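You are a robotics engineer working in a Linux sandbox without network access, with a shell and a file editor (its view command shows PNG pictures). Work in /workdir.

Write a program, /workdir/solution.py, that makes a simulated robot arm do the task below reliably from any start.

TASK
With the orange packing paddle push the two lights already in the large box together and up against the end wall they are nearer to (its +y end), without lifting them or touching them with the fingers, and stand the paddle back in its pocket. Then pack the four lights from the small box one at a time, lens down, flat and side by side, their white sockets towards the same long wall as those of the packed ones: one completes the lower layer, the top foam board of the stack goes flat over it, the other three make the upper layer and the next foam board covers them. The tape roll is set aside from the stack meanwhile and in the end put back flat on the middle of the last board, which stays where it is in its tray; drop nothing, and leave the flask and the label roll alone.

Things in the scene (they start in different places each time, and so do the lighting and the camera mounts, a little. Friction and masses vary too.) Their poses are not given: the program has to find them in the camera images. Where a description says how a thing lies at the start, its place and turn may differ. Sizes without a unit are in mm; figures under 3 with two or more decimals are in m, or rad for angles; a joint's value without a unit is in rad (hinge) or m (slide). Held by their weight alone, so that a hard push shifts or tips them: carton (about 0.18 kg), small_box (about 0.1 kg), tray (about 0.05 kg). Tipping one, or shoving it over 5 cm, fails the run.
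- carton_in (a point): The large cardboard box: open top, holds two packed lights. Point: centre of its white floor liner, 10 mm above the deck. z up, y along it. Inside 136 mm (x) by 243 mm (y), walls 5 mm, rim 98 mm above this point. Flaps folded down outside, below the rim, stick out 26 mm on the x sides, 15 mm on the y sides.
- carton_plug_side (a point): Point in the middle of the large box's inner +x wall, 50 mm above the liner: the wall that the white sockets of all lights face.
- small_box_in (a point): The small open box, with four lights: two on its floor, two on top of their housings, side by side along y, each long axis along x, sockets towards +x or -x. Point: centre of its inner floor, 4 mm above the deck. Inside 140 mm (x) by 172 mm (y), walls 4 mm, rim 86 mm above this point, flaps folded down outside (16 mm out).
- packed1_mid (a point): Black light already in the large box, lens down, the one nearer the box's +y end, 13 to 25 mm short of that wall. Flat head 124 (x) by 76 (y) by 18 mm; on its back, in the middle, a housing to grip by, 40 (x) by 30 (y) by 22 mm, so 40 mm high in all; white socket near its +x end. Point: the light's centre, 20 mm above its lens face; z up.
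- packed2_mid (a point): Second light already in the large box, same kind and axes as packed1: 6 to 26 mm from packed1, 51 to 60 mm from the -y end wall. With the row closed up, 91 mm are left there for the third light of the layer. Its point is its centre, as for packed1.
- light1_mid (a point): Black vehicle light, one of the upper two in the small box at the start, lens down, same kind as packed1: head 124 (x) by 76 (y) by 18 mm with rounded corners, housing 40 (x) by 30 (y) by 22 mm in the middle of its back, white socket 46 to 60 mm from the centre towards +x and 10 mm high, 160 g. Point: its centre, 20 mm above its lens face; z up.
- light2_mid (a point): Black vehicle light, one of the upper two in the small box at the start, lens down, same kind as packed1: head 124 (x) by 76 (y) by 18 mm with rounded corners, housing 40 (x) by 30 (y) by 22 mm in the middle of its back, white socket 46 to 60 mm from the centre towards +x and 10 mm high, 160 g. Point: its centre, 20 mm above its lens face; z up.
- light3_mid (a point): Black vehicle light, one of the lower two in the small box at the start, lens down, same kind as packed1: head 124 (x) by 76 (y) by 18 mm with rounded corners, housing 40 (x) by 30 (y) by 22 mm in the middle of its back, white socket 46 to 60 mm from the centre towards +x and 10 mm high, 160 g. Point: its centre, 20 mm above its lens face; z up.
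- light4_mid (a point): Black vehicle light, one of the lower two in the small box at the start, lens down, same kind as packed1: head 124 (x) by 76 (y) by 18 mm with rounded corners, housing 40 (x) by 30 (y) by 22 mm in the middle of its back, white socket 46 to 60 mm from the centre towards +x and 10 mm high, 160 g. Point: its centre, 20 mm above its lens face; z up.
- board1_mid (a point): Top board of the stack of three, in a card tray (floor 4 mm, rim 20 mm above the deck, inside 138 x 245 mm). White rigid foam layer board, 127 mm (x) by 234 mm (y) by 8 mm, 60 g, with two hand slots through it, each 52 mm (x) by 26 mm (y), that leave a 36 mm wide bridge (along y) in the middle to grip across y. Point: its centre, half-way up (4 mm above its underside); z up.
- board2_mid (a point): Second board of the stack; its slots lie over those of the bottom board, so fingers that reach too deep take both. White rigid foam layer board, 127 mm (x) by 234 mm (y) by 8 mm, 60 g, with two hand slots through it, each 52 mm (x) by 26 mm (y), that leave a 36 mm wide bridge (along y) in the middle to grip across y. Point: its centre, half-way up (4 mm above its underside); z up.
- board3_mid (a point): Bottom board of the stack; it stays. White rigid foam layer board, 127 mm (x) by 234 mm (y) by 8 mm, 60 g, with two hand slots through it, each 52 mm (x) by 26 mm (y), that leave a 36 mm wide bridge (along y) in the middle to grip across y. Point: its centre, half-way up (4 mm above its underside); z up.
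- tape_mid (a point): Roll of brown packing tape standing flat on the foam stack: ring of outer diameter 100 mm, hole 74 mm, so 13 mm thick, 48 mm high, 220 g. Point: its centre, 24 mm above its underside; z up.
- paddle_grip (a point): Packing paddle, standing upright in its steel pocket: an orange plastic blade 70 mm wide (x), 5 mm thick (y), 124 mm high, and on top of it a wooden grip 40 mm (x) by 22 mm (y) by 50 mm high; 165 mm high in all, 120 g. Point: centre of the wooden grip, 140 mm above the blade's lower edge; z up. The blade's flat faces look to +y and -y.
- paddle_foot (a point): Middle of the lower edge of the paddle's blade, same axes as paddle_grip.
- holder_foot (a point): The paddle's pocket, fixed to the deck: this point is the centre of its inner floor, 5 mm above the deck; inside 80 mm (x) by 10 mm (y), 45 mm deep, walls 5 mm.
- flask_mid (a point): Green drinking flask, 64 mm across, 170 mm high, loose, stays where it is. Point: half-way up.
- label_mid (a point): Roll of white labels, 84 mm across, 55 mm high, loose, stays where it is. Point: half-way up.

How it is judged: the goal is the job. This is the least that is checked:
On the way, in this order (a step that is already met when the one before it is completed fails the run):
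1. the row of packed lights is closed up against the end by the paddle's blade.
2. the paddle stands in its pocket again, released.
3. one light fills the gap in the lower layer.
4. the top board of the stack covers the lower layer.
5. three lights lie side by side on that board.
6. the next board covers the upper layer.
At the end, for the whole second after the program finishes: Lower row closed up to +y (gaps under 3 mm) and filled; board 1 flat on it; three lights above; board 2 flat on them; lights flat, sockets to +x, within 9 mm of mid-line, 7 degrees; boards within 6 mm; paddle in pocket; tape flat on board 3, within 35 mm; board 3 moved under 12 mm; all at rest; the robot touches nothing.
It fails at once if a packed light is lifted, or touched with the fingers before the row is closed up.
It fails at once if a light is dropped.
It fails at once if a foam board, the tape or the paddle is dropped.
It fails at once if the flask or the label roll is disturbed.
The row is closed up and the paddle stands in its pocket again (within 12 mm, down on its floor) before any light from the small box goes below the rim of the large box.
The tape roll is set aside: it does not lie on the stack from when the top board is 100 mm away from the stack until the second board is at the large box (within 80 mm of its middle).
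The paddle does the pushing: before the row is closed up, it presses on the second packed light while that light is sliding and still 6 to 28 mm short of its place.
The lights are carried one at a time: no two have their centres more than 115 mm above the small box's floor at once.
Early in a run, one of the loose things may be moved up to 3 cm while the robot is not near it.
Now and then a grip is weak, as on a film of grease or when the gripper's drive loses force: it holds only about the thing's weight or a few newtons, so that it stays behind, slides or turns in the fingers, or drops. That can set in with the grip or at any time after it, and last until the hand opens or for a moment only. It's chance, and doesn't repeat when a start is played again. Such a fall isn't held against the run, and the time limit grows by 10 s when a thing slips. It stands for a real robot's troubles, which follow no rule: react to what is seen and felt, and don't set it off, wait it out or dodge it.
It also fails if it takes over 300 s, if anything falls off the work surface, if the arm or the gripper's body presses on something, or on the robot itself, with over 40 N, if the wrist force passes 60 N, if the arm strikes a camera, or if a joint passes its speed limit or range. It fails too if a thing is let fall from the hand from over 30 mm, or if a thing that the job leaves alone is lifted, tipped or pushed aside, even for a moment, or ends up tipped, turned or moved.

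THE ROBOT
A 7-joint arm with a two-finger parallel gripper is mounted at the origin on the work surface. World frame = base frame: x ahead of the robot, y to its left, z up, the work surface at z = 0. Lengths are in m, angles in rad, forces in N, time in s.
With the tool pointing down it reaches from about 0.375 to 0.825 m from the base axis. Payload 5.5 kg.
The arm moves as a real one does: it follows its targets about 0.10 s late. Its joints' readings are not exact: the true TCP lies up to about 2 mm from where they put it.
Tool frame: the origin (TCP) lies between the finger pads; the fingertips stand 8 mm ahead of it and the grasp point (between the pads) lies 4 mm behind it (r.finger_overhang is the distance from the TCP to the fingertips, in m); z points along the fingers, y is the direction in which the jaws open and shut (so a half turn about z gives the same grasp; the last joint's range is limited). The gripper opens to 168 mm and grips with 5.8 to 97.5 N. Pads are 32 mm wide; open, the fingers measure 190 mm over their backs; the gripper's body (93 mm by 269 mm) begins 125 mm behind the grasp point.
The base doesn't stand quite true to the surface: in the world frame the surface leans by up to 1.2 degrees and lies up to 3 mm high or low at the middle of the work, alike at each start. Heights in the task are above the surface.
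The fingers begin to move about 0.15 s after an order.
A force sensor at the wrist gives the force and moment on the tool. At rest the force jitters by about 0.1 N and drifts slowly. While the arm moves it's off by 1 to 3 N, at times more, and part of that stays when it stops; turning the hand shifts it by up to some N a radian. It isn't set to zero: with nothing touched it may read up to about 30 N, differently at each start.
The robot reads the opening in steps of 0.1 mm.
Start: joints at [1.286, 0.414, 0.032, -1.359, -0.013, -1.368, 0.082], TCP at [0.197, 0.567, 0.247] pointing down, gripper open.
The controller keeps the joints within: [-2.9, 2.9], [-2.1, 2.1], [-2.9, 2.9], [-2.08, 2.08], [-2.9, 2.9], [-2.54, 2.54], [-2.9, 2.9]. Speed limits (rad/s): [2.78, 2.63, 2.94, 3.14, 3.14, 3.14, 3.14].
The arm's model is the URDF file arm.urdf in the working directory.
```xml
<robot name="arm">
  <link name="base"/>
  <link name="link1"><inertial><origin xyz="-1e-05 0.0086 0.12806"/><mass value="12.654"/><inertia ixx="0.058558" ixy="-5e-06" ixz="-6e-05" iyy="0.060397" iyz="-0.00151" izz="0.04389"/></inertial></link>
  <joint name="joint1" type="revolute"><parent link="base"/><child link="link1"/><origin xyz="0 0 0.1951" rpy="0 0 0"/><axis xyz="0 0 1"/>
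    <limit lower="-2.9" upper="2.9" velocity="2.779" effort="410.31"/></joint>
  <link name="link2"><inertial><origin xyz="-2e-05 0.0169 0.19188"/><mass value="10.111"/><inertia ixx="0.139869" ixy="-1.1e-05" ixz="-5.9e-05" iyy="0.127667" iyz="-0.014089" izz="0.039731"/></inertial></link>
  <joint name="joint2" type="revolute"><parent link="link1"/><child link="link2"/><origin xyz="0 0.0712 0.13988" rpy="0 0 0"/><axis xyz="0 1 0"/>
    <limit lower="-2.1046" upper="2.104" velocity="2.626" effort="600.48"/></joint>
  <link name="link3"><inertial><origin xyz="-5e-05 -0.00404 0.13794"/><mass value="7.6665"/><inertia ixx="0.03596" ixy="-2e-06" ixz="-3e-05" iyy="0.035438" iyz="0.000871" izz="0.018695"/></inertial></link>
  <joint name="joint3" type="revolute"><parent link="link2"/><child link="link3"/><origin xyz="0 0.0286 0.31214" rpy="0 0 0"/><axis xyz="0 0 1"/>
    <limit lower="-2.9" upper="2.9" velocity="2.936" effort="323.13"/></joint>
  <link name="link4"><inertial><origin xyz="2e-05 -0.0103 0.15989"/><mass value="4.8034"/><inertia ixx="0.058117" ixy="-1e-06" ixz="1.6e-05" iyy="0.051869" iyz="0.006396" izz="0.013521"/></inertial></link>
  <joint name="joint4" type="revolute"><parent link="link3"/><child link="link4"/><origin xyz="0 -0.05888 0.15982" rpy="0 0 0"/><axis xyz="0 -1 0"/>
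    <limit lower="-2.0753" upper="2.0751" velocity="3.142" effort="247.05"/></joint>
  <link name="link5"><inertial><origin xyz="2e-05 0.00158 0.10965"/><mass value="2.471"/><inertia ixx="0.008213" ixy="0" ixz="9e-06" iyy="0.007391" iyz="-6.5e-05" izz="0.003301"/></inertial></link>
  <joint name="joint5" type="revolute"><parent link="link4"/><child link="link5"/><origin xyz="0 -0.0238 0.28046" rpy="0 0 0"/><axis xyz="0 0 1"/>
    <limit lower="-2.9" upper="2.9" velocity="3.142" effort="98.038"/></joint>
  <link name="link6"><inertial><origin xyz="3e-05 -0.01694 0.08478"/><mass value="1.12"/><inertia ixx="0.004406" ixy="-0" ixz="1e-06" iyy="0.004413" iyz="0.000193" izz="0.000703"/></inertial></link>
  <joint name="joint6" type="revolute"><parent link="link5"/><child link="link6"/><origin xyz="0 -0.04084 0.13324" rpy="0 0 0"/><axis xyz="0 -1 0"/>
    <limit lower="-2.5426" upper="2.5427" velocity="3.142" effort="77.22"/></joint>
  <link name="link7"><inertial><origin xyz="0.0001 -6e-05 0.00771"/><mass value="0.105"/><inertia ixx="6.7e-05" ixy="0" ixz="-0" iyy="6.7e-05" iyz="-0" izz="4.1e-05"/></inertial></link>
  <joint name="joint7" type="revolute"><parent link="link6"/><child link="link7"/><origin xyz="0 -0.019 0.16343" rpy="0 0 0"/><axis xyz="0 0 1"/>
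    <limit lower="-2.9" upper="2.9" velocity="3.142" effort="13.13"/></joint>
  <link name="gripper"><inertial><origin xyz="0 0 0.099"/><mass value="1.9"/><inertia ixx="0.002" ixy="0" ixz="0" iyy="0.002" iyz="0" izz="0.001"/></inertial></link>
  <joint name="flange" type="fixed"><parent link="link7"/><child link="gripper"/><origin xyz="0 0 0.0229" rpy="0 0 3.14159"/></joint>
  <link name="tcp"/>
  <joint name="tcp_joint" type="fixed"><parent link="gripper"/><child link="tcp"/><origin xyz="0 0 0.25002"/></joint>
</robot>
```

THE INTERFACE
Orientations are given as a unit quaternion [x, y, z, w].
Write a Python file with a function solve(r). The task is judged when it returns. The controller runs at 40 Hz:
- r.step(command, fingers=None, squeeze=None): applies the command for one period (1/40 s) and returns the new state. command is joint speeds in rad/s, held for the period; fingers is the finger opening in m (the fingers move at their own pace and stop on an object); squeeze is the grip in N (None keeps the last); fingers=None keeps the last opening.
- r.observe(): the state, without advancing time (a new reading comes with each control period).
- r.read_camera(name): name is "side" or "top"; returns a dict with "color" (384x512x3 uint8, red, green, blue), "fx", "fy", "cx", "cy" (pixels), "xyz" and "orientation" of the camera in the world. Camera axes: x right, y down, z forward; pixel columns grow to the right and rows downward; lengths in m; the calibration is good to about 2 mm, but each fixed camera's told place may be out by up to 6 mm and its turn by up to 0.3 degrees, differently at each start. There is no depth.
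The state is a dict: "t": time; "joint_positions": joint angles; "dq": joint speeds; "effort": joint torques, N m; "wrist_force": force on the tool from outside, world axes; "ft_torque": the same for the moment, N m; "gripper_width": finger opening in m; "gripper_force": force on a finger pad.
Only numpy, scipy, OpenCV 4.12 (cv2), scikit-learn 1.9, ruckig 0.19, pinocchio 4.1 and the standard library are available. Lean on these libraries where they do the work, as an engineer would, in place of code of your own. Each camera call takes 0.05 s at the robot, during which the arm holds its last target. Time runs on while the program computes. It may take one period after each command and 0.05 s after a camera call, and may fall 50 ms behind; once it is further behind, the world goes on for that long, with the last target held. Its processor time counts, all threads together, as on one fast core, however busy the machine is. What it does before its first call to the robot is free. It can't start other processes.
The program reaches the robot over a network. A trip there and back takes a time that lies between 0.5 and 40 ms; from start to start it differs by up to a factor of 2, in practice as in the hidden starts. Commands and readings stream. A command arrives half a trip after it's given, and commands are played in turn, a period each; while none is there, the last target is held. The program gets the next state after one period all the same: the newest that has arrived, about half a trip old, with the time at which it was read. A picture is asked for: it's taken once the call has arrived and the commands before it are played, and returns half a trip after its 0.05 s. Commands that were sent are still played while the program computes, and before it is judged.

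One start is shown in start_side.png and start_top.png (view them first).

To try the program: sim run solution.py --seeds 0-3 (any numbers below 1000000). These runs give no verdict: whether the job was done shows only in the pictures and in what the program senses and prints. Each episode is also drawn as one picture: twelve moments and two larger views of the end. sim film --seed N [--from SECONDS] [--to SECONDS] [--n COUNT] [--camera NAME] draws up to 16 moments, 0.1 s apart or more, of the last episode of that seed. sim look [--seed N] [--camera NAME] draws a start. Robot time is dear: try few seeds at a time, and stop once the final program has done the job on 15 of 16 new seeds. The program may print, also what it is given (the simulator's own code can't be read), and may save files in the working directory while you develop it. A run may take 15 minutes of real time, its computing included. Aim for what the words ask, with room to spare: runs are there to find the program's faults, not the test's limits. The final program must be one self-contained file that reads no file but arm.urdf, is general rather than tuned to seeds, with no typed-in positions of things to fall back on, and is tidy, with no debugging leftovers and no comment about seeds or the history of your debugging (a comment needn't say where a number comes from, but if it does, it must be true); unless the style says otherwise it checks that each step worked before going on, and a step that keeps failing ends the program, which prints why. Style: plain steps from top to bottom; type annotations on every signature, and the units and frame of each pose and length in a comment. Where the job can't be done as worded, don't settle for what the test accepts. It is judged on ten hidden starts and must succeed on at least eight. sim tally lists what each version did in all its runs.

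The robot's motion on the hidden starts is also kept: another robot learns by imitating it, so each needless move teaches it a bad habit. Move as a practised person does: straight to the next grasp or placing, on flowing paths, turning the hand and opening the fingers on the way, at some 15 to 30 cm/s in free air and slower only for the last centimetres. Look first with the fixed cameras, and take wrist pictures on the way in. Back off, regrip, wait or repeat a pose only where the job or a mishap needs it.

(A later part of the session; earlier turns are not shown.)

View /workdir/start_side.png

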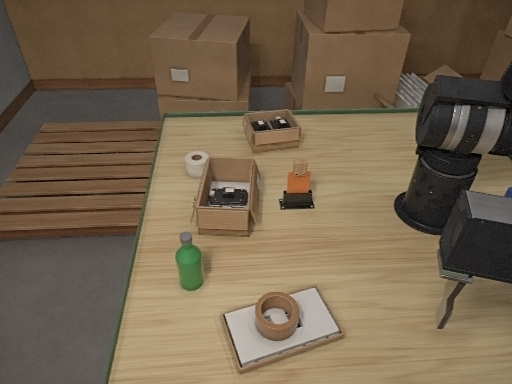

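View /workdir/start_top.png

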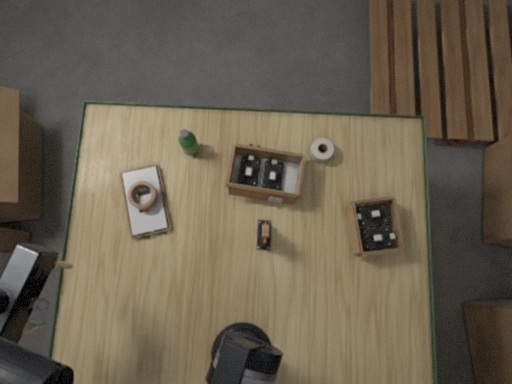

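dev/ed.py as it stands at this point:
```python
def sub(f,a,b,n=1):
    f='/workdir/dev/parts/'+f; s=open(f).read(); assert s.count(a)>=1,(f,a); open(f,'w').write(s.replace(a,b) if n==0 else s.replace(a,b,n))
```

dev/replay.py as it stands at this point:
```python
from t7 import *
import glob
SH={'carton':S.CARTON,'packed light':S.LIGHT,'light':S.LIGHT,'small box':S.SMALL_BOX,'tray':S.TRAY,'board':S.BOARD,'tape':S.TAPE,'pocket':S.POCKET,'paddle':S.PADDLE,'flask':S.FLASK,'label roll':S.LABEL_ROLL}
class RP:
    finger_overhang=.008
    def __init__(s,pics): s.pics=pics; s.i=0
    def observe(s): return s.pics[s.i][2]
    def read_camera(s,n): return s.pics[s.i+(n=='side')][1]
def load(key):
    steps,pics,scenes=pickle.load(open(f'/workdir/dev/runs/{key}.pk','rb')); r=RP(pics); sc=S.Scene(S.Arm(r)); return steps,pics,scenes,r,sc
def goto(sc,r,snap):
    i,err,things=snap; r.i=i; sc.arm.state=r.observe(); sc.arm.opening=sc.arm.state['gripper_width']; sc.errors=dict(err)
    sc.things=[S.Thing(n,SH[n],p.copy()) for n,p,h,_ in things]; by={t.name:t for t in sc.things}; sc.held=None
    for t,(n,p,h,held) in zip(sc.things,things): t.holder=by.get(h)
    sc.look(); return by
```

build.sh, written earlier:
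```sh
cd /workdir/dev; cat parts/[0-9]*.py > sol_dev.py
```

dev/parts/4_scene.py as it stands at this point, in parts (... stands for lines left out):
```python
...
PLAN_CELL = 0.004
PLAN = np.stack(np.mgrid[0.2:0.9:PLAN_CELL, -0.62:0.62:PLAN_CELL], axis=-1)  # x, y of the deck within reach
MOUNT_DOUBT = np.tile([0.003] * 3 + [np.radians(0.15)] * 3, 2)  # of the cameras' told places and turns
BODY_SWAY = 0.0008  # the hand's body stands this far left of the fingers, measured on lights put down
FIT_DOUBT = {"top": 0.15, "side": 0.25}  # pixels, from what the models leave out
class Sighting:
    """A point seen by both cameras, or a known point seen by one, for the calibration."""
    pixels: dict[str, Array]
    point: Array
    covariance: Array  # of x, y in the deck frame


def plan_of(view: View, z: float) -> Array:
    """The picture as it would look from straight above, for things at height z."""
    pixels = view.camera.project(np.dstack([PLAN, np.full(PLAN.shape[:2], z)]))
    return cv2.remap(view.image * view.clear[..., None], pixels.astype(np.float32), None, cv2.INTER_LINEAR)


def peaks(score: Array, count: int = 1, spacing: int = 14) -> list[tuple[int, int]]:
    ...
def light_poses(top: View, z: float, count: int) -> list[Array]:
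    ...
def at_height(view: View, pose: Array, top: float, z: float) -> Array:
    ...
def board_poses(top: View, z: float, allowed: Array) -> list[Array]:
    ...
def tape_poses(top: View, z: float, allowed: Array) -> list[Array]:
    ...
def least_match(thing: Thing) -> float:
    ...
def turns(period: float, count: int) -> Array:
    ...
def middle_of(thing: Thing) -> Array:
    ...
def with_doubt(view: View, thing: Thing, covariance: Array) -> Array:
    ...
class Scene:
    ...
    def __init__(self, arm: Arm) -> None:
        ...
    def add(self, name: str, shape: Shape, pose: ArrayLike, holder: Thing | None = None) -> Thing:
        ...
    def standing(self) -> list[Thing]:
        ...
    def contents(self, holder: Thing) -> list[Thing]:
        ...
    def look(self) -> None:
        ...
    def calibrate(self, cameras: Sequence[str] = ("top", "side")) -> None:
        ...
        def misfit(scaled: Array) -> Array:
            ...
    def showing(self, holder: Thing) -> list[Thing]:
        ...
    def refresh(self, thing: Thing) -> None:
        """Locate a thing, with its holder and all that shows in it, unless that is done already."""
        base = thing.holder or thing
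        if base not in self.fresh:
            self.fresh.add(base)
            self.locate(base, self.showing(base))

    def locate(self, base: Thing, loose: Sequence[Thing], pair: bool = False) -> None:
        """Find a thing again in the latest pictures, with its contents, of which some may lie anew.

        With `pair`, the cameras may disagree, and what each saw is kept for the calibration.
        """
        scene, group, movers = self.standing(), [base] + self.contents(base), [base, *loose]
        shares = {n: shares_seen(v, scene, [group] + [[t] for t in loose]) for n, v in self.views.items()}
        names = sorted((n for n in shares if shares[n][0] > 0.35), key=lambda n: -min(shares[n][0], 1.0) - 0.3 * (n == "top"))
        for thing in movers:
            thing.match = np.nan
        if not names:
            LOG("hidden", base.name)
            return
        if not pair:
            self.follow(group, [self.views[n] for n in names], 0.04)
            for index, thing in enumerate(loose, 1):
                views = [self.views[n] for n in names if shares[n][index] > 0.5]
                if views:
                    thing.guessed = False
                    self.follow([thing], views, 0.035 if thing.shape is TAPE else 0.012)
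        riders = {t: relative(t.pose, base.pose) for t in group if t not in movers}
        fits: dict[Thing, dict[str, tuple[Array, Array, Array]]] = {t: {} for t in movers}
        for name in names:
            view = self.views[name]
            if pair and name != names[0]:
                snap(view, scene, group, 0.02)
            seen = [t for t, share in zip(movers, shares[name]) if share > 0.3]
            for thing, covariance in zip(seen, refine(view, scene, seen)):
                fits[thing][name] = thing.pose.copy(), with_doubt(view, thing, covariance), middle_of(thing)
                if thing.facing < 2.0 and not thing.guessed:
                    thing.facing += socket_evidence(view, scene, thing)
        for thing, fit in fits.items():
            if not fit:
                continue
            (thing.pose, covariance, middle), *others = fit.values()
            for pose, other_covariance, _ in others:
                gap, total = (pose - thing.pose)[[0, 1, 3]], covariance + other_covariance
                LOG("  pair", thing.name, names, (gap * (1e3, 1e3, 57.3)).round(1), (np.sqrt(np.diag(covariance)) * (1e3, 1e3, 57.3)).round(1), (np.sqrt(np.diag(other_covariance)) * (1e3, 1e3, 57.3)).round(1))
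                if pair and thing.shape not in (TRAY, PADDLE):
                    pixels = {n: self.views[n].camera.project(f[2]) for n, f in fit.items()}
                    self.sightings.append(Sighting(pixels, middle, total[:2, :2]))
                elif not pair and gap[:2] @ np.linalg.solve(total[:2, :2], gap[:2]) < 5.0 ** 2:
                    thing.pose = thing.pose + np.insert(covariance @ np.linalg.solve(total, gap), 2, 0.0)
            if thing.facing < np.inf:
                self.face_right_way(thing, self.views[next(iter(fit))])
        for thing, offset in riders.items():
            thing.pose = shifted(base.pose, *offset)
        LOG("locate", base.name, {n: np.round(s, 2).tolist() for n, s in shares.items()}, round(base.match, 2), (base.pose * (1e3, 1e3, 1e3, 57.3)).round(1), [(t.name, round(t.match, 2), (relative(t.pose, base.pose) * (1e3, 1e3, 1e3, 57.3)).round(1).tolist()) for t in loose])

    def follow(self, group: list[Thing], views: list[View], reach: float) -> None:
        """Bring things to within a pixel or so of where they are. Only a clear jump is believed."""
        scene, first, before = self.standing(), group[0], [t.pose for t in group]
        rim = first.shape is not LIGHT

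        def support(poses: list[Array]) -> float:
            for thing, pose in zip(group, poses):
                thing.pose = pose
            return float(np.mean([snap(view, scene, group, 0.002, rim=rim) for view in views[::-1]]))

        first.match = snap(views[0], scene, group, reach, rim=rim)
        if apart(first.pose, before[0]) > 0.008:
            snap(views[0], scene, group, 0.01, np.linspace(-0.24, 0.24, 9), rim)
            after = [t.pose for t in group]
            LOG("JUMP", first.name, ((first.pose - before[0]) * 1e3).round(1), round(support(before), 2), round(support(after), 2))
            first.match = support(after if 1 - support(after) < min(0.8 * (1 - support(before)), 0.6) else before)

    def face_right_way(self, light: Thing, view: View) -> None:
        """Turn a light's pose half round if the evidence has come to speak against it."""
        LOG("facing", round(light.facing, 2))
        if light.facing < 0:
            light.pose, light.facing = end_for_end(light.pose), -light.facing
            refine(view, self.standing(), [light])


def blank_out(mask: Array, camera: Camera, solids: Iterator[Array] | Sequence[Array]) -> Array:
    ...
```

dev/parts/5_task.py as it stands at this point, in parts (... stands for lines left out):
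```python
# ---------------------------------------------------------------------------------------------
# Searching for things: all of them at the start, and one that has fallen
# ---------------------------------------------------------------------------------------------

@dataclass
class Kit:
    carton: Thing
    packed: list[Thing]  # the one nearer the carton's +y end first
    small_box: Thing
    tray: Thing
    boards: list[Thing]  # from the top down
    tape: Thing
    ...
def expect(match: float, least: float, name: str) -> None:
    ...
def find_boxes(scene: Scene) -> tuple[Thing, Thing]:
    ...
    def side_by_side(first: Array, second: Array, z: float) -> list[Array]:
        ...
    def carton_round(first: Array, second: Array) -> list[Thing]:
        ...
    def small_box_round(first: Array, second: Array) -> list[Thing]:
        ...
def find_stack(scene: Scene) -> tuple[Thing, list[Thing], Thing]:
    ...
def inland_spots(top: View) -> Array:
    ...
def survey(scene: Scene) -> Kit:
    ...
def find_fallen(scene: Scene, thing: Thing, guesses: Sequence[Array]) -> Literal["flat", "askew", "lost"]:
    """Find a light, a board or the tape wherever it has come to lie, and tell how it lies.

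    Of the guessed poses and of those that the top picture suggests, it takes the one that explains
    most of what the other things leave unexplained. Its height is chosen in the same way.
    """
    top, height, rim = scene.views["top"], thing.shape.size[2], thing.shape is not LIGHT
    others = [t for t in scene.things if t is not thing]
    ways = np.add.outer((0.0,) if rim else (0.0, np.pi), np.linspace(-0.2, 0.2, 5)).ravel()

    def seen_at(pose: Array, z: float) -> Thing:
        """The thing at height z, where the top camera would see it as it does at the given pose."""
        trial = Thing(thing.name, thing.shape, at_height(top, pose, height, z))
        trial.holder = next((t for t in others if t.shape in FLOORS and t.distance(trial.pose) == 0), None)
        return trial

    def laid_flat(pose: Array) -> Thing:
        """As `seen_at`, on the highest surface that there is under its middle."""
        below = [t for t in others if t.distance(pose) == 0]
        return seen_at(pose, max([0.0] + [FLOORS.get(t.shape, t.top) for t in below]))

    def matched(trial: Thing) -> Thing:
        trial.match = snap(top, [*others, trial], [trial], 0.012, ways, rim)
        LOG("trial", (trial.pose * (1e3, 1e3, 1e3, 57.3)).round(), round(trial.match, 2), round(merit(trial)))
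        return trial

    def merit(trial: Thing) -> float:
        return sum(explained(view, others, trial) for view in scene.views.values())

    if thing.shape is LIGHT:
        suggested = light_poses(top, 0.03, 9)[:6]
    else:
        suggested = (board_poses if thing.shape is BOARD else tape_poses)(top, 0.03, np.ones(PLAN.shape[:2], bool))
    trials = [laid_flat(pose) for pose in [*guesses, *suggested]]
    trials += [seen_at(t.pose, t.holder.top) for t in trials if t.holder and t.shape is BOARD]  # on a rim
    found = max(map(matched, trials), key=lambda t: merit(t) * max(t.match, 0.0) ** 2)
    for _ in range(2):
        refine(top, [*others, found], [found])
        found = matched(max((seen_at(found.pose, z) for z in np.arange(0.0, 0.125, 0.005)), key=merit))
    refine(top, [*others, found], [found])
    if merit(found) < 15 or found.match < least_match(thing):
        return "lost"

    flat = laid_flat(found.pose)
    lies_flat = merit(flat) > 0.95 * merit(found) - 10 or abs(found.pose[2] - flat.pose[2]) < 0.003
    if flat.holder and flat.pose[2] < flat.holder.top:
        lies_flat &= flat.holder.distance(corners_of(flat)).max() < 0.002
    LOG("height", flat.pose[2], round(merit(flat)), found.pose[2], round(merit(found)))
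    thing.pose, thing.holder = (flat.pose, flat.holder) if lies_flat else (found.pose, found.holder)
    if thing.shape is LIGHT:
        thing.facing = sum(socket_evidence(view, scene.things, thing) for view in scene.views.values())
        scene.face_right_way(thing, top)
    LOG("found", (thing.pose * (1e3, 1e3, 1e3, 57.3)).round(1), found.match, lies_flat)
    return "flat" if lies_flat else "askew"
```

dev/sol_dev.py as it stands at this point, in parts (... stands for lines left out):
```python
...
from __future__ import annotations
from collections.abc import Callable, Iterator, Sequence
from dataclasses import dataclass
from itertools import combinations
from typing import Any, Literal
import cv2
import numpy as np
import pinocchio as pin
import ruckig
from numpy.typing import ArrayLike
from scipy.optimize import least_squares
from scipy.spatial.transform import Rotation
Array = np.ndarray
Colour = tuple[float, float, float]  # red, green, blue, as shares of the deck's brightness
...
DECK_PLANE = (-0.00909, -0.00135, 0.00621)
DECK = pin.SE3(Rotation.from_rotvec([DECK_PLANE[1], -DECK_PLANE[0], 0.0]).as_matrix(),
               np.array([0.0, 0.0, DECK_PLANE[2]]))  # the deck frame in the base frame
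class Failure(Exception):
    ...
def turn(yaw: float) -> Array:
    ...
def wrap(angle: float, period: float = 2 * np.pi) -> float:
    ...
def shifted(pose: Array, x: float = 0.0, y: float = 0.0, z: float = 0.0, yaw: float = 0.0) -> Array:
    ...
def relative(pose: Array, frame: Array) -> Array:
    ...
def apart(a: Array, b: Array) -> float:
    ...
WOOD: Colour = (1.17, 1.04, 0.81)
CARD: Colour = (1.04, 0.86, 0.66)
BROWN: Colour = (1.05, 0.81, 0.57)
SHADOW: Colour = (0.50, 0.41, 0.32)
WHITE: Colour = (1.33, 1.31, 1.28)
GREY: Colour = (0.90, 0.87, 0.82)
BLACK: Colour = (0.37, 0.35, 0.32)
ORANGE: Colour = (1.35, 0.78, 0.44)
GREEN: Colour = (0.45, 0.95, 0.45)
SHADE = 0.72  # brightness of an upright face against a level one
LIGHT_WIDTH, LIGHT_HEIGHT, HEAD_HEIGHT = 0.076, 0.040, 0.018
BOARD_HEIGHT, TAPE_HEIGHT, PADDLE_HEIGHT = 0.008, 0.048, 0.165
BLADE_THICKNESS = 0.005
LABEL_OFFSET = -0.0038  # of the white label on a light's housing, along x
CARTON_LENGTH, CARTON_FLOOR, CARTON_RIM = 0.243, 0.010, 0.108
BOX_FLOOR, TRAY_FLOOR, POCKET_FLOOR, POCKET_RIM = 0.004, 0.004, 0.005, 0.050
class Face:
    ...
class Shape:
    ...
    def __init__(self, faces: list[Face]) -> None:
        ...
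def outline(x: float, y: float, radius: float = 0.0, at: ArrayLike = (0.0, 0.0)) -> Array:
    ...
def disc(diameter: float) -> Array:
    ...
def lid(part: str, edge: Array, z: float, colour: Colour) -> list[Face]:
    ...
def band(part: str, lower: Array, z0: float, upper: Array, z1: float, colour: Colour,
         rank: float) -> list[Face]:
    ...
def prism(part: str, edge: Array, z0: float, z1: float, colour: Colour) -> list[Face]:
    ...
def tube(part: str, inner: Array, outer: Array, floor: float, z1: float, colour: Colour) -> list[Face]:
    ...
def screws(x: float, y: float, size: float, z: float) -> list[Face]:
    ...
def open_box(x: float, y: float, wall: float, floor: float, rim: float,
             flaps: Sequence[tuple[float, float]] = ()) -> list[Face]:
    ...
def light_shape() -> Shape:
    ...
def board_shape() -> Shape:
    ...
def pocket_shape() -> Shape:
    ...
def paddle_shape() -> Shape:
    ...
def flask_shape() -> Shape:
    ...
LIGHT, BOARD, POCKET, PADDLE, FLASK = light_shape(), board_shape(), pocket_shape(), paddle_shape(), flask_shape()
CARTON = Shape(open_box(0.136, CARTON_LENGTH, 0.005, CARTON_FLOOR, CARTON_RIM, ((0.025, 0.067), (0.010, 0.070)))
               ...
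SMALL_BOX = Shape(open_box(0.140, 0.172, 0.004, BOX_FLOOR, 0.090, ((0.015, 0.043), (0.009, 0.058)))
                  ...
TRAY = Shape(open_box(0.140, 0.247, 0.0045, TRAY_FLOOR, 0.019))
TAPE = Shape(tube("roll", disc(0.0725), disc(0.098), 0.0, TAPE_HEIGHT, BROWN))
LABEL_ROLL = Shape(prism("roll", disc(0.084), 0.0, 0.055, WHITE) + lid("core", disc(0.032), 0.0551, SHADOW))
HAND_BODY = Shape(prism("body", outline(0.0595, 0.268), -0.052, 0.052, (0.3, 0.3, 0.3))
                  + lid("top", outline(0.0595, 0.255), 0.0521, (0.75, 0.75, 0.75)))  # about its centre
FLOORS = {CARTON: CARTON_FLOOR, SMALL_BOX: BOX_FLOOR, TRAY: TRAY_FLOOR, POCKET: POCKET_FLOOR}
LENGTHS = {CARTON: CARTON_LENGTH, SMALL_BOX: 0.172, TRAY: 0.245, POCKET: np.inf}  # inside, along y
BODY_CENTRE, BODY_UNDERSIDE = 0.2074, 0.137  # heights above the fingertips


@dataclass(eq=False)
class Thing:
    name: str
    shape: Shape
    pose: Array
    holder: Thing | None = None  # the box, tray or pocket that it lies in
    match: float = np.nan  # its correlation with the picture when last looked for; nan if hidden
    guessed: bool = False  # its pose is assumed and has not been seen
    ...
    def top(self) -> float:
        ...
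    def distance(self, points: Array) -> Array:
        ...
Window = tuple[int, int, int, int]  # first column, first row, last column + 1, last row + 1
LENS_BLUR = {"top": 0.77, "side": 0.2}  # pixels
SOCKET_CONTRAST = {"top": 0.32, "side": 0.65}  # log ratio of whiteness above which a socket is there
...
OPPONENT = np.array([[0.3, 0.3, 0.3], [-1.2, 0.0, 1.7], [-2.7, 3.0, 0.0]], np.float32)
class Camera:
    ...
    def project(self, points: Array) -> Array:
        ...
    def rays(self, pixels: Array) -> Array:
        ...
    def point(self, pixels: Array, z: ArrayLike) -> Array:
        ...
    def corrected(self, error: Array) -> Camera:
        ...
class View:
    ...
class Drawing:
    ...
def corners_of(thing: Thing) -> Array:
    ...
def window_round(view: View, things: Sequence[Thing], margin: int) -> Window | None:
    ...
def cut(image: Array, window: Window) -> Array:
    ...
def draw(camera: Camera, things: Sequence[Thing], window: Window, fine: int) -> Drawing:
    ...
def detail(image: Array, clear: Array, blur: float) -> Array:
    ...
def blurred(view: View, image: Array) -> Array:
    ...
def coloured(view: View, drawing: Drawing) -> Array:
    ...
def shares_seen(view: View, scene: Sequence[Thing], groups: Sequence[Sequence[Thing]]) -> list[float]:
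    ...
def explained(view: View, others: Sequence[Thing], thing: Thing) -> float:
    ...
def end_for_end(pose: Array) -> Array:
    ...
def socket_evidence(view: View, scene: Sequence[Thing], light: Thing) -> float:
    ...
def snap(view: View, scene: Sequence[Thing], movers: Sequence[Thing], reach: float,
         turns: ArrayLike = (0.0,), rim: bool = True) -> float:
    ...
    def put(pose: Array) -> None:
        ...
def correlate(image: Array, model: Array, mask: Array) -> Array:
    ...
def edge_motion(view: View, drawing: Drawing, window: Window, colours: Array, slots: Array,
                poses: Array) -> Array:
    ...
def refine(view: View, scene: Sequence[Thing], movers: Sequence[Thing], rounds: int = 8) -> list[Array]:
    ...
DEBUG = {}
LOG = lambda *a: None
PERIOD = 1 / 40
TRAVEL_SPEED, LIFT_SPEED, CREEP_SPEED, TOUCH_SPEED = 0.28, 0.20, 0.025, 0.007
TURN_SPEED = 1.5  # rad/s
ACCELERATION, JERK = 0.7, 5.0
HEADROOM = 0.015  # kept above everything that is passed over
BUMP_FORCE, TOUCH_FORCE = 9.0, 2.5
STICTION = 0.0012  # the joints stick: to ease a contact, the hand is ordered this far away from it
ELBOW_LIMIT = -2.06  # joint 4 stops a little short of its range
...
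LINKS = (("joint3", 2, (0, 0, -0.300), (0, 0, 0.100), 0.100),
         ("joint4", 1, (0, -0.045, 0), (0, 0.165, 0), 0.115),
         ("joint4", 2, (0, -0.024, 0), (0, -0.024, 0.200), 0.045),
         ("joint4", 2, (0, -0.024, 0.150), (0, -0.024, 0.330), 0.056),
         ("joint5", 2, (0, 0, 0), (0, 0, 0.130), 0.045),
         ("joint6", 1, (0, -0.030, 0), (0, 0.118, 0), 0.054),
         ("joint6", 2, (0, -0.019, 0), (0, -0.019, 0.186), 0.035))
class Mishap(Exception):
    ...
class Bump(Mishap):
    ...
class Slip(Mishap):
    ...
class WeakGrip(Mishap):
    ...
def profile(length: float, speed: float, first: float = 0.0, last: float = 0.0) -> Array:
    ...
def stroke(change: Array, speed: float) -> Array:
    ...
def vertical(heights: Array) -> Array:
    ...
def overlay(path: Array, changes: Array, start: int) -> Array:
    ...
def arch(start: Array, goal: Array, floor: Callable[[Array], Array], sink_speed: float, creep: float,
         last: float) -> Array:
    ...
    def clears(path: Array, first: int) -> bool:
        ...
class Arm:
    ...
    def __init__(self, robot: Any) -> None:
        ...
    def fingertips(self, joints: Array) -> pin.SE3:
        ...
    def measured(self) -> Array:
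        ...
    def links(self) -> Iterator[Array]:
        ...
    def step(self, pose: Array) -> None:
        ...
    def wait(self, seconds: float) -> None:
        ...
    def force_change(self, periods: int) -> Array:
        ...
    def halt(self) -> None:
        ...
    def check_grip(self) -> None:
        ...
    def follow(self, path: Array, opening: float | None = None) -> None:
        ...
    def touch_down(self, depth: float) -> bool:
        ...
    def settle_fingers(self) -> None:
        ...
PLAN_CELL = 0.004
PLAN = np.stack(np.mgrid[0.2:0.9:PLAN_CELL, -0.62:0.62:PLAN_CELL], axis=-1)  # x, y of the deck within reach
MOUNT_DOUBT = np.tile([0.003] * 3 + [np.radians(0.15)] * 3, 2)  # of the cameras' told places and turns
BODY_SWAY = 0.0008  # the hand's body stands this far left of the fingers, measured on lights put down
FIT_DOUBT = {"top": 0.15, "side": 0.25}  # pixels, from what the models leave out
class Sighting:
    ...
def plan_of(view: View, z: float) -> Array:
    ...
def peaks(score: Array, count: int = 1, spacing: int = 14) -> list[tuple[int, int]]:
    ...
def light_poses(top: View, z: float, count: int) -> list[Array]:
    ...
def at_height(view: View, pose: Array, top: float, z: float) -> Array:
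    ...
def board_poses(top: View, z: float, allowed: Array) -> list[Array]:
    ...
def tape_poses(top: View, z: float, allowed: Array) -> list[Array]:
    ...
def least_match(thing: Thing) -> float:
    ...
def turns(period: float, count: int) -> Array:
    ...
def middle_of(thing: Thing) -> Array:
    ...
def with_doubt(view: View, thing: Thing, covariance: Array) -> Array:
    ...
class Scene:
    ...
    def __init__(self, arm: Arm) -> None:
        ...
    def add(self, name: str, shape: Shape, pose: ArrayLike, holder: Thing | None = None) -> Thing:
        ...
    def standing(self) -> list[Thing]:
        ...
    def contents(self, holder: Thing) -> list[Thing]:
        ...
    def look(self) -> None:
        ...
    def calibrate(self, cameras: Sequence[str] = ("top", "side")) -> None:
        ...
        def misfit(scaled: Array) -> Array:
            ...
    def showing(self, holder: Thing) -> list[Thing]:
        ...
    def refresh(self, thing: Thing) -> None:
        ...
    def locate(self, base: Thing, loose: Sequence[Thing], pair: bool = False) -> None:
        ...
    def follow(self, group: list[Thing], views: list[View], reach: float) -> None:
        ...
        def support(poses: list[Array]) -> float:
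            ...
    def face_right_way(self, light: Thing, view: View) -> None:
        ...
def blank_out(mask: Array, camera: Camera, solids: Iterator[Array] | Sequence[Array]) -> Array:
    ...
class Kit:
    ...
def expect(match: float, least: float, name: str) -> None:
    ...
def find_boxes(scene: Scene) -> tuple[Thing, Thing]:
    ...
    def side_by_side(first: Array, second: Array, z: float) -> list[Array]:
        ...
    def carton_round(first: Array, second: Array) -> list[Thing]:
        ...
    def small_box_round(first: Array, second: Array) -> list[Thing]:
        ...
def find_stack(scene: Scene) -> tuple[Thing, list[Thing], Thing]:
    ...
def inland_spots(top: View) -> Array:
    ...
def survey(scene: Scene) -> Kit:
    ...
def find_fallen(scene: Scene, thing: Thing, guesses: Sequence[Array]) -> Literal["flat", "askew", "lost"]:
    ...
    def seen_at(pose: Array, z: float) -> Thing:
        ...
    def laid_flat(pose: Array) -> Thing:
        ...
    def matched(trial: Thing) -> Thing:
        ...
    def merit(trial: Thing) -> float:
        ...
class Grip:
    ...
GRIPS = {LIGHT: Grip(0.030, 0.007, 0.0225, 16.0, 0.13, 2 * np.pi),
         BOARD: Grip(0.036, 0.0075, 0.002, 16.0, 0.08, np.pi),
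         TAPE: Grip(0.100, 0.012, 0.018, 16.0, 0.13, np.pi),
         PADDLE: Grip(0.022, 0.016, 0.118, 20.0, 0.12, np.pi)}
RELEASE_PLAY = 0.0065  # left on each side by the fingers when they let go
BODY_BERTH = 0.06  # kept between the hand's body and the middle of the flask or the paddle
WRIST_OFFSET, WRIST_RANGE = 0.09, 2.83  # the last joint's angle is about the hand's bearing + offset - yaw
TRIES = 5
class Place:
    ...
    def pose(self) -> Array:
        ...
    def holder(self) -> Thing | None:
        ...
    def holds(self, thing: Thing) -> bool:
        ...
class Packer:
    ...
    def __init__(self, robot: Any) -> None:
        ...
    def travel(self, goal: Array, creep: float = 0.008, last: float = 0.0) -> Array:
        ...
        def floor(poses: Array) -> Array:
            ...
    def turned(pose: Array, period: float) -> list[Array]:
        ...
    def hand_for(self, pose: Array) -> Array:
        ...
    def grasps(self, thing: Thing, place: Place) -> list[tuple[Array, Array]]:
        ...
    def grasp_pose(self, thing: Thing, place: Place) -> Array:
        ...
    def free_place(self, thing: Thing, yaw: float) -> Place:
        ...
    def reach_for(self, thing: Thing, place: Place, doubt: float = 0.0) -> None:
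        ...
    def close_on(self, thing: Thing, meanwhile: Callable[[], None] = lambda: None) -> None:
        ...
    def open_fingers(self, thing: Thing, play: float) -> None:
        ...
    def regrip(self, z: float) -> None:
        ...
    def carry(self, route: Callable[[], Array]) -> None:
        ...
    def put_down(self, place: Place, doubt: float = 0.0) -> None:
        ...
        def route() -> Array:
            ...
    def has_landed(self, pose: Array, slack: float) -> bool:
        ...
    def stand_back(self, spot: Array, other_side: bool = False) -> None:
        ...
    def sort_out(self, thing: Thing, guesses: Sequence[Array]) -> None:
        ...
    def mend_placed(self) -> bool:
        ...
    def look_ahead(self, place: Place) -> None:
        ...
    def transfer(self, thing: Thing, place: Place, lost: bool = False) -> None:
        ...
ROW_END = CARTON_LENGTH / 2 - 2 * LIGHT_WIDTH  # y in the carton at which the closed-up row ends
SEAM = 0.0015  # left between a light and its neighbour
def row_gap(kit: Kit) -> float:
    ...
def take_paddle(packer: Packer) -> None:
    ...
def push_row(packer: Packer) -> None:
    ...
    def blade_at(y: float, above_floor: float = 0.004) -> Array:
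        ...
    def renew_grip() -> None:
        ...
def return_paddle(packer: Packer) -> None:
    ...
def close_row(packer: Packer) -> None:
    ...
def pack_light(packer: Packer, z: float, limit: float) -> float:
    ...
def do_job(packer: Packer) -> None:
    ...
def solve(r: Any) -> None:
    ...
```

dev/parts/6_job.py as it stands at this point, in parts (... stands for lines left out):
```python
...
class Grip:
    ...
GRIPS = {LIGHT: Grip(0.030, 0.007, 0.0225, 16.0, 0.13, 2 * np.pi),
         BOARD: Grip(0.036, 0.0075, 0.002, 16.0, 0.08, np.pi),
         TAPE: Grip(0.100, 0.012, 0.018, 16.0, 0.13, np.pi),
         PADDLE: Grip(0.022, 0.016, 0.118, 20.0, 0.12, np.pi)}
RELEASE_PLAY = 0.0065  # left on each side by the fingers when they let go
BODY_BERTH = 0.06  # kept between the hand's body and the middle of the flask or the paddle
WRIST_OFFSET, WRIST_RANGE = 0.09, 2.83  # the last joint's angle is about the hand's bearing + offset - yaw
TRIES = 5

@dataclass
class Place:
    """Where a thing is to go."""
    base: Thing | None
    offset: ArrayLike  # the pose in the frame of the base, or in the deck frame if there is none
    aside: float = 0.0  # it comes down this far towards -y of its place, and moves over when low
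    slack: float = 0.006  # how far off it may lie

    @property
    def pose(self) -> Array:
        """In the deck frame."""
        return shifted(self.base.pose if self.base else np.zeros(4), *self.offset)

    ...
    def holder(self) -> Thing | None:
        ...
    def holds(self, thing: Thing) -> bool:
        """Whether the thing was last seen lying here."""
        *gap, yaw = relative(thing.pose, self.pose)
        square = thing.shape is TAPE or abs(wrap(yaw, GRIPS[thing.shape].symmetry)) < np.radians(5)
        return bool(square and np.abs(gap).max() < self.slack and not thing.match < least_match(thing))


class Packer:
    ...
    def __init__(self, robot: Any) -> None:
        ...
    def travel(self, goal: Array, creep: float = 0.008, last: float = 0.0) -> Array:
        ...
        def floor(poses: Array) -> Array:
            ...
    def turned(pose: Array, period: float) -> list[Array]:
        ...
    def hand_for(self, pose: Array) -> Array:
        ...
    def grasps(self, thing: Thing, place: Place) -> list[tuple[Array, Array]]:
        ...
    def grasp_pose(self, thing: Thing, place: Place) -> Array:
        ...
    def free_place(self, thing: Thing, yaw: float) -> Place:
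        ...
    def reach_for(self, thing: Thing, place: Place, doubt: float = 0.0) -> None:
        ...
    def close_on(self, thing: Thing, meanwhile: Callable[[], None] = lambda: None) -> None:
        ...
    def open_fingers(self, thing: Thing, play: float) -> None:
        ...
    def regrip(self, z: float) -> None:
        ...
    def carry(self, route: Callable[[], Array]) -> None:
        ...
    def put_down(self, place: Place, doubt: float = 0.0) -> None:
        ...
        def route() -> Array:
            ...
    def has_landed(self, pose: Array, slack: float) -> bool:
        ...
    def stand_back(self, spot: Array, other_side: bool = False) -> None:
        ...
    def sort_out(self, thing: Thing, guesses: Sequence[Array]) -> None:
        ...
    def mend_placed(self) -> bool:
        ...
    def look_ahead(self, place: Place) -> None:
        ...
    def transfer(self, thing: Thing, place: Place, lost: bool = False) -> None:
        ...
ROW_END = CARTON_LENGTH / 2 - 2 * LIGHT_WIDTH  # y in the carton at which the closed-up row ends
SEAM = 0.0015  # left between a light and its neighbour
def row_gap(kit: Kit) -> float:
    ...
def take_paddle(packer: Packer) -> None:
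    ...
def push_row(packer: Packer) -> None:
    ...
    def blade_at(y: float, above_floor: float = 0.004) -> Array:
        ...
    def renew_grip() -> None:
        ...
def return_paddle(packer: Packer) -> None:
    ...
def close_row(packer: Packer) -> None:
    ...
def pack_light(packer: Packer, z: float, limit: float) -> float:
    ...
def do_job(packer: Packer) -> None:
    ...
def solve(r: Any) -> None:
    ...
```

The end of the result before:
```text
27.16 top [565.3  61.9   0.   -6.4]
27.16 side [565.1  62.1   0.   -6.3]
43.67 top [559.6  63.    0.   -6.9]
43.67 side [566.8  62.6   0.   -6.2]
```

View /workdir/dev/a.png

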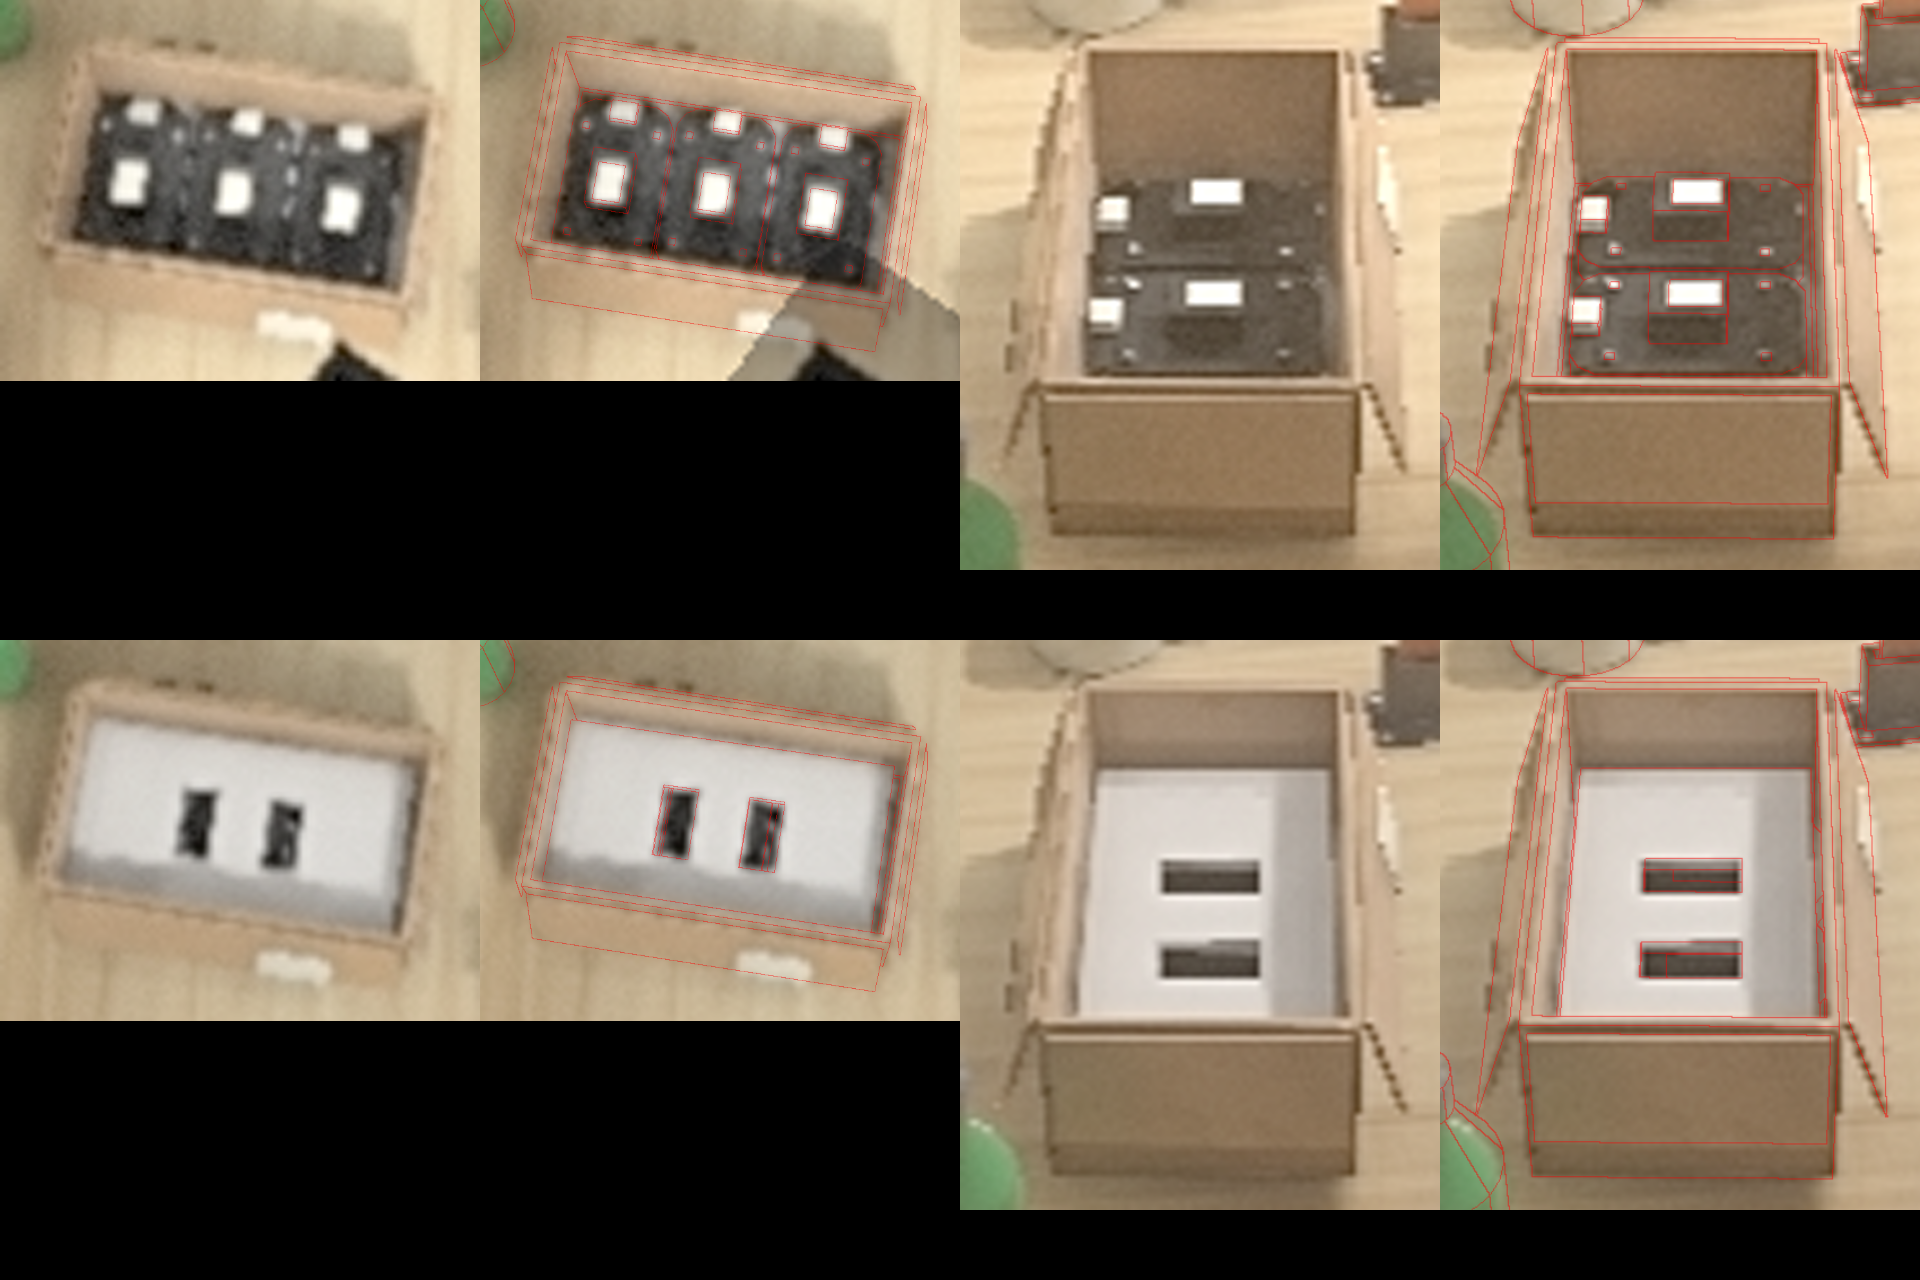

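```bash
cd /workdir/dev; export OMP_NUM_THREADS=1; cp sol_dev.py old_dev.py; python3 - <<'E'
from ed import sub
s='4_scene.py'
a=open('parts/'+s).read(); i=a.index('    def locate('); k=a.index('    def follow(')
a=a[:i]+'''    def locate(self, base: Thing, loose: Sequence[Thing], pair: bool = False) -> None:
        """Find a thing again in the latest pictures, with its contents, of which some may lie anew.

        With `pair`, the cameras may disagree, and what each saw is kept for the calibration.
        """
        scene, group, movers = self.standing(), [base, *self.contents(base)], [base, *loose]
        shares = {v: dict(zip(movers, shares_seen(v, scene, [group] + [[t] for t in loose])))
                  for v in self.views.values()}
        views = sorted((v for v in shares if shares[v][base] > 0.35),
                       key=lambda v: -min(shares[v][base], 1.0) - 0.3 * (v.name == "top"))
        before = {t: t.pose.copy() for t in movers}
        for thing in movers:
            thing.match = np.nan
        if not views:
            LOG("hidden", base.name)
            return
        if not pair:
            self.follow(group, views, 0.04)
            for thing in loose:
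                if showing_it := [v for v in views if shares[v][thing] > 0.5]:
                    self.follow([thing], showing_it, 0.035 if thing.shape is TAPE else 0.012)
                    thing.guessed = False

        riders = {t: relative(t.pose, base.pose) for t in group if t not in movers}
        fits: dict[Thing, list[Fit]] = {}
        for view in views:
            if fits and pair:
                snap(view, scene, group, 0.02)
            elif fits and apart(base.pose, before[base]) < 0.008:
                base.pose = (base.pose + before[base]) / 2  # do not hand on the first view's error
            seen = [t for t in movers if shares[view][t] > 0.3]
            for thing, covariance in zip(seen, refine(view, scene, seen)):
                fits.setdefault(thing, []).append(Fit(view, thing.pose.copy(), with_doubt(view, thing, covariance),
                                                      view.camera.project(middle_of(thing))))
                if thing.facing < 2.0 and not thing.guessed:
                    thing.facing += socket_evidence(view, scene, thing)
        for thing, both in fits.items():
            LOG("  pair", thing.name, [(f.view.name, ((f.pose - before[thing]) * (1e3, 1e3, 0, 57.3)).round(1).tolist()) for f in both])
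            thing.pose = both[0].pose if pair else merged(both, before[thing])
            if pair and len(both) == 2 and thing.shape not in (TRAY, PADDLE):
                covariance = (both[0].covariance + both[1].covariance)[:2, :2]
                self.sightings.append(Sighting({f.view.name: f.pixel for f in both}, middle_of(thing), covariance))
            self.face_right_way(thing, both[0].view)
        for thing, offset in riders.items():
            thing.pose = shifted(base.pose, *offset)
        LOG("locate", base.name, {v.name: np.round(list(s.values()), 2).tolist() for v, s in shares.items()}, round(base.match, 2), (base.pose * (1e3, 1e3, 1e3, 57.3)).round(1), [(t.name, round(t.match, 2), (relative(t.pose, base.pose) * (1e3, 1e3, 1e3, 57.3)).round(1).tolist()) for t in loose])

'''+a[k:]
open('parts/'+s,'w').write(a)
sub(s,'''        LOG("facing", round(light.facing, 2))
''','''        if light.facing < np.inf: LOG("facing", round(light.facing, 2))
''')
sub(s,'''def plan_of(''','''@dataclass
class Fit:
    """Where one view puts a thing."""
    view: View
    pose: Array
    covariance: Array  # of x, y and yaw in the deck frame
    pixel: Array  # of the thing's middle


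def merged(fits: Sequence[Fit], before: Array) -> Array:
    """One pose from one or two views' fits. Where the two disagree, the pose held before decides."""
    if len(fits) == 1:
        return fits[0].pose
    first, second = fits
    gap, total = (second.pose - first.pose)[[0, 1, 3]], first.covariance + second.covariance
    if gap[:2] @ np.linalg.solve(total[:2, :2], gap[:2]) < 2.5 ** 2:
        return first.pose + np.insert(first.covariance @ np.linalg.solve(total, gap), 2, 0.0)
    return np.median([first.pose, second.pose, before], axis=0) if apart(first.pose, before) < 0.008 else first.pose


def plan_of(''')
sub('2_vision.py','''@dataclass
class View''','''@dataclass(eq=False)
class View''')
sub('5_task.py','0.95 * merit(found) - 10','0.985 * merit(found) - 10')
j='6_job.py'
sub(j,'''        *gap, yaw = relative(thing.pose, self.pose)
        square = thing.shape is TAPE or abs(wrap(yaw, GRIPS[thing.shape].symmetry)) < np.radians(5)
        return bool(square and np.abs(gap).max() < self.slack and not thing.match < least_match(thing))
''','''        *gap, yaw = relative(thing.pose, self.pose)
        skew = 0.0 if thing.shape is TAPE else abs(wrap(yaw, GRIPS[thing.shape].symmetry))
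        corner = np.abs(gap) + skew * np.r_[thing.shape.size[1::-1], 0.0]
        return bool(corner.max() < self.slack and not thing.match < least_match(thing))
''')
sub(j,'''    slack: float = 0.006  # how far off it may lie''','''    slack: float = 0.007  # how far off its corners may lie''')
E
sh build.sh; cat > c19.py <<'E'
from replay import *
import old_dev as O
for key in (26430,27308,30027,29513,30011,27027,28274,29756,29434):
    steps,pics,scenes,r,sc=load(key); print(key)
    for mod in (S,):
      mod.LOG=lambda *a:None; out=[]; old=[]; prev=None
      for k in range(2,len(scenes)):
        sn=scenes[k]; c0=[p for n,p,h,_ in sn[2] if n=='carton'][0]
        if k>3 and not any(h for *_,h in sn[2]): continue
        by=goto(sc,r,sn); sc.things=[t for t,s in zip(sc.things,sn[2]) if not s[3]]; c=by['carton']; old.append(c.pose.copy())
        if prev is not None:
            p=prev[0].copy(); mid=p[:3]+(0,0,.07); p[:2]=sc.views['top'].camera.point(prev[1].project(mid),.07)[:2]
            g=[c]+sc.contents(c); rel=[S.relative(t.pose,c.pose) for t in g]
            for t,o in zip(g,rel): t.pose=S.shifted(p,*o)
        sc.refresh(c); prev=(c.pose.copy(),sc.views['top'].camera); out.append(c.pose.copy())
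      m=np.median(out,axis=0)
      for nm,x in (('old',old),('new',out)): d=(np.array(x)-m)*(1e3,1e3,0,57.3); print('  ',nm,'x',d[:,0].round(1),'y',d[:,1].round(1),'a',np.abs(d[:,3]).max().round(1))
E
python3 c19.py 2>&1 | tr -s ' '
```

```text
26430
 old x [-0.5 0. 0.5 0.6 0.5 -0.7 -1.6 -0.8 0. 3. ] y [-0.1 0. 0.1 -0. -0.1 0.1 0.4 0.2 -0.7 -0.6] a 0.7
 new x [-0.4 -0.1 0.5 0.6 0.6 -0.5 -0.5 -0.7 0.1 0.1] y [-0.1 0.1 -0. 0. -0.1 0. 0.6 0.1 -0.6 -0.6] a 0.6
27308
 old x [-0.7 0.2 0.1 0. -0. -0.2 -0.2 0. -0.4 0.4 -0.1] y [-0. -0.7 0.4 -0.1 -0.3 0.1 0.3 0.7 -0. 0.3 -0.5] a 0.2
 new x [-0.6 0.3 0.2 0. -0. -0.2 -0.2 0. -0.4 0.5 0.6] y [-0. -1. 0.2 -0.1 -0.3 -0. 0. 0.5 0. 0.4 0.4] a 0.2
30027
 old x [-0.4 -0.3 1. -0.1 -0.1 -0.5 0.4 0.1 0.3 0.7] y [ 0.8 0.6 -0.3 -0. 0. 0. 0.1 -0.2 -0.3 1.4] a 0.5
 new x [-0.4 -0.3 1. -0.1 -0.1 -0.5 0.4 0.1 0.3 1.1] y [ 0.9 0.6 -0.2 -0. 0. -0. 0. -0.2 -0.4 1.6] a 0.5
29513
 old x [-1.3 -0.9 1.8 0.1 0.1 -0.4 -0. 0.2 -0.1 0.2] y [-0.6 -0.1 0.1 -0.6 -0. -1.7 -0.1 -0. 0.7 0.5] a 0.3
 new x [-1.3 -0.9 1.9 0.2 0. 0.1 -0. -0. -0.1 0.2] y [-0.7 -0.1 0.2 -0.6 -0. 0.1 -0.3 0. 0.8 1. ] a 0.3
30011
 old x [ 0.4 -0. 0.3 0.9 -5.2 -2.1 -1.2 0. ] y [ 1. -0.5 -0.1 0. 0.6 0.3 0.3 0.2] a 0.9
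 new x [ 0.8 -0. 0.3 0.5 -1.2 -1. -1. 0. ] y [ 1. -0.5 -0.1 0. -0.2 -0. 0.2 0.3] a 0.7
27027
 old x [ 0.1 0.3 0.4 0.4 -4.1 -1.9 -1. 1.3] y [-0.3 -1. 0.1 -0.1 0.7 -0.4 0.1 0.9] a 0.5
 new x [ 0.1 0.3 0.4 0.4 -0.8 -1.4 -1. -0.1] y [-0.3 -1.1 0.1 -0. 0. -0.5 0.1 0.2] a 0.4
28274
 old x [ 0.4 0.1 0.7 -0. -1.5 -1.4 -1.6 -0.9 0.2] y [ 1. 1.5 0.9 1.3 -0.2 -0.5 -0.3 -0.4 0.3] a 1.0
 new x [ 0.5 0.1 0.8 0. -1.3 -1.3 -1.6 -0.9 0. ] y [ 1.1 1.5 0.9 1.3 0. -0.5 -0.4 -0.1 -0.9] a 1.0
29756
 old x [-0.3 -0.4 0. 0.4 -1.1 0.4 0.5] y [-0.3 -0.4 -0. 0.2 -0.5 0.5 -0.2] a 1.0
 new x [-0.3 -0.3 0. 0.3 -1.3 0.9 0.5] y [-0.3 -0.3 0. 0.2 -0.5 1. 0.5] a 1.0
29434
 old x [-0.3 -0.3 1.2 0.8 0.1 0. -0.3 0.4] y [-0. -0.3 -0.3 0. 0.3 0. -0. -2.1] a 0.3
 new x [-0.3 -0.3 1.2 0.7 0.1 -0.1 -0.3 0.4] y [ 0.1 -0.4 -0.3 0.1 0.2 0. -0. -1.9] a 0.3
```

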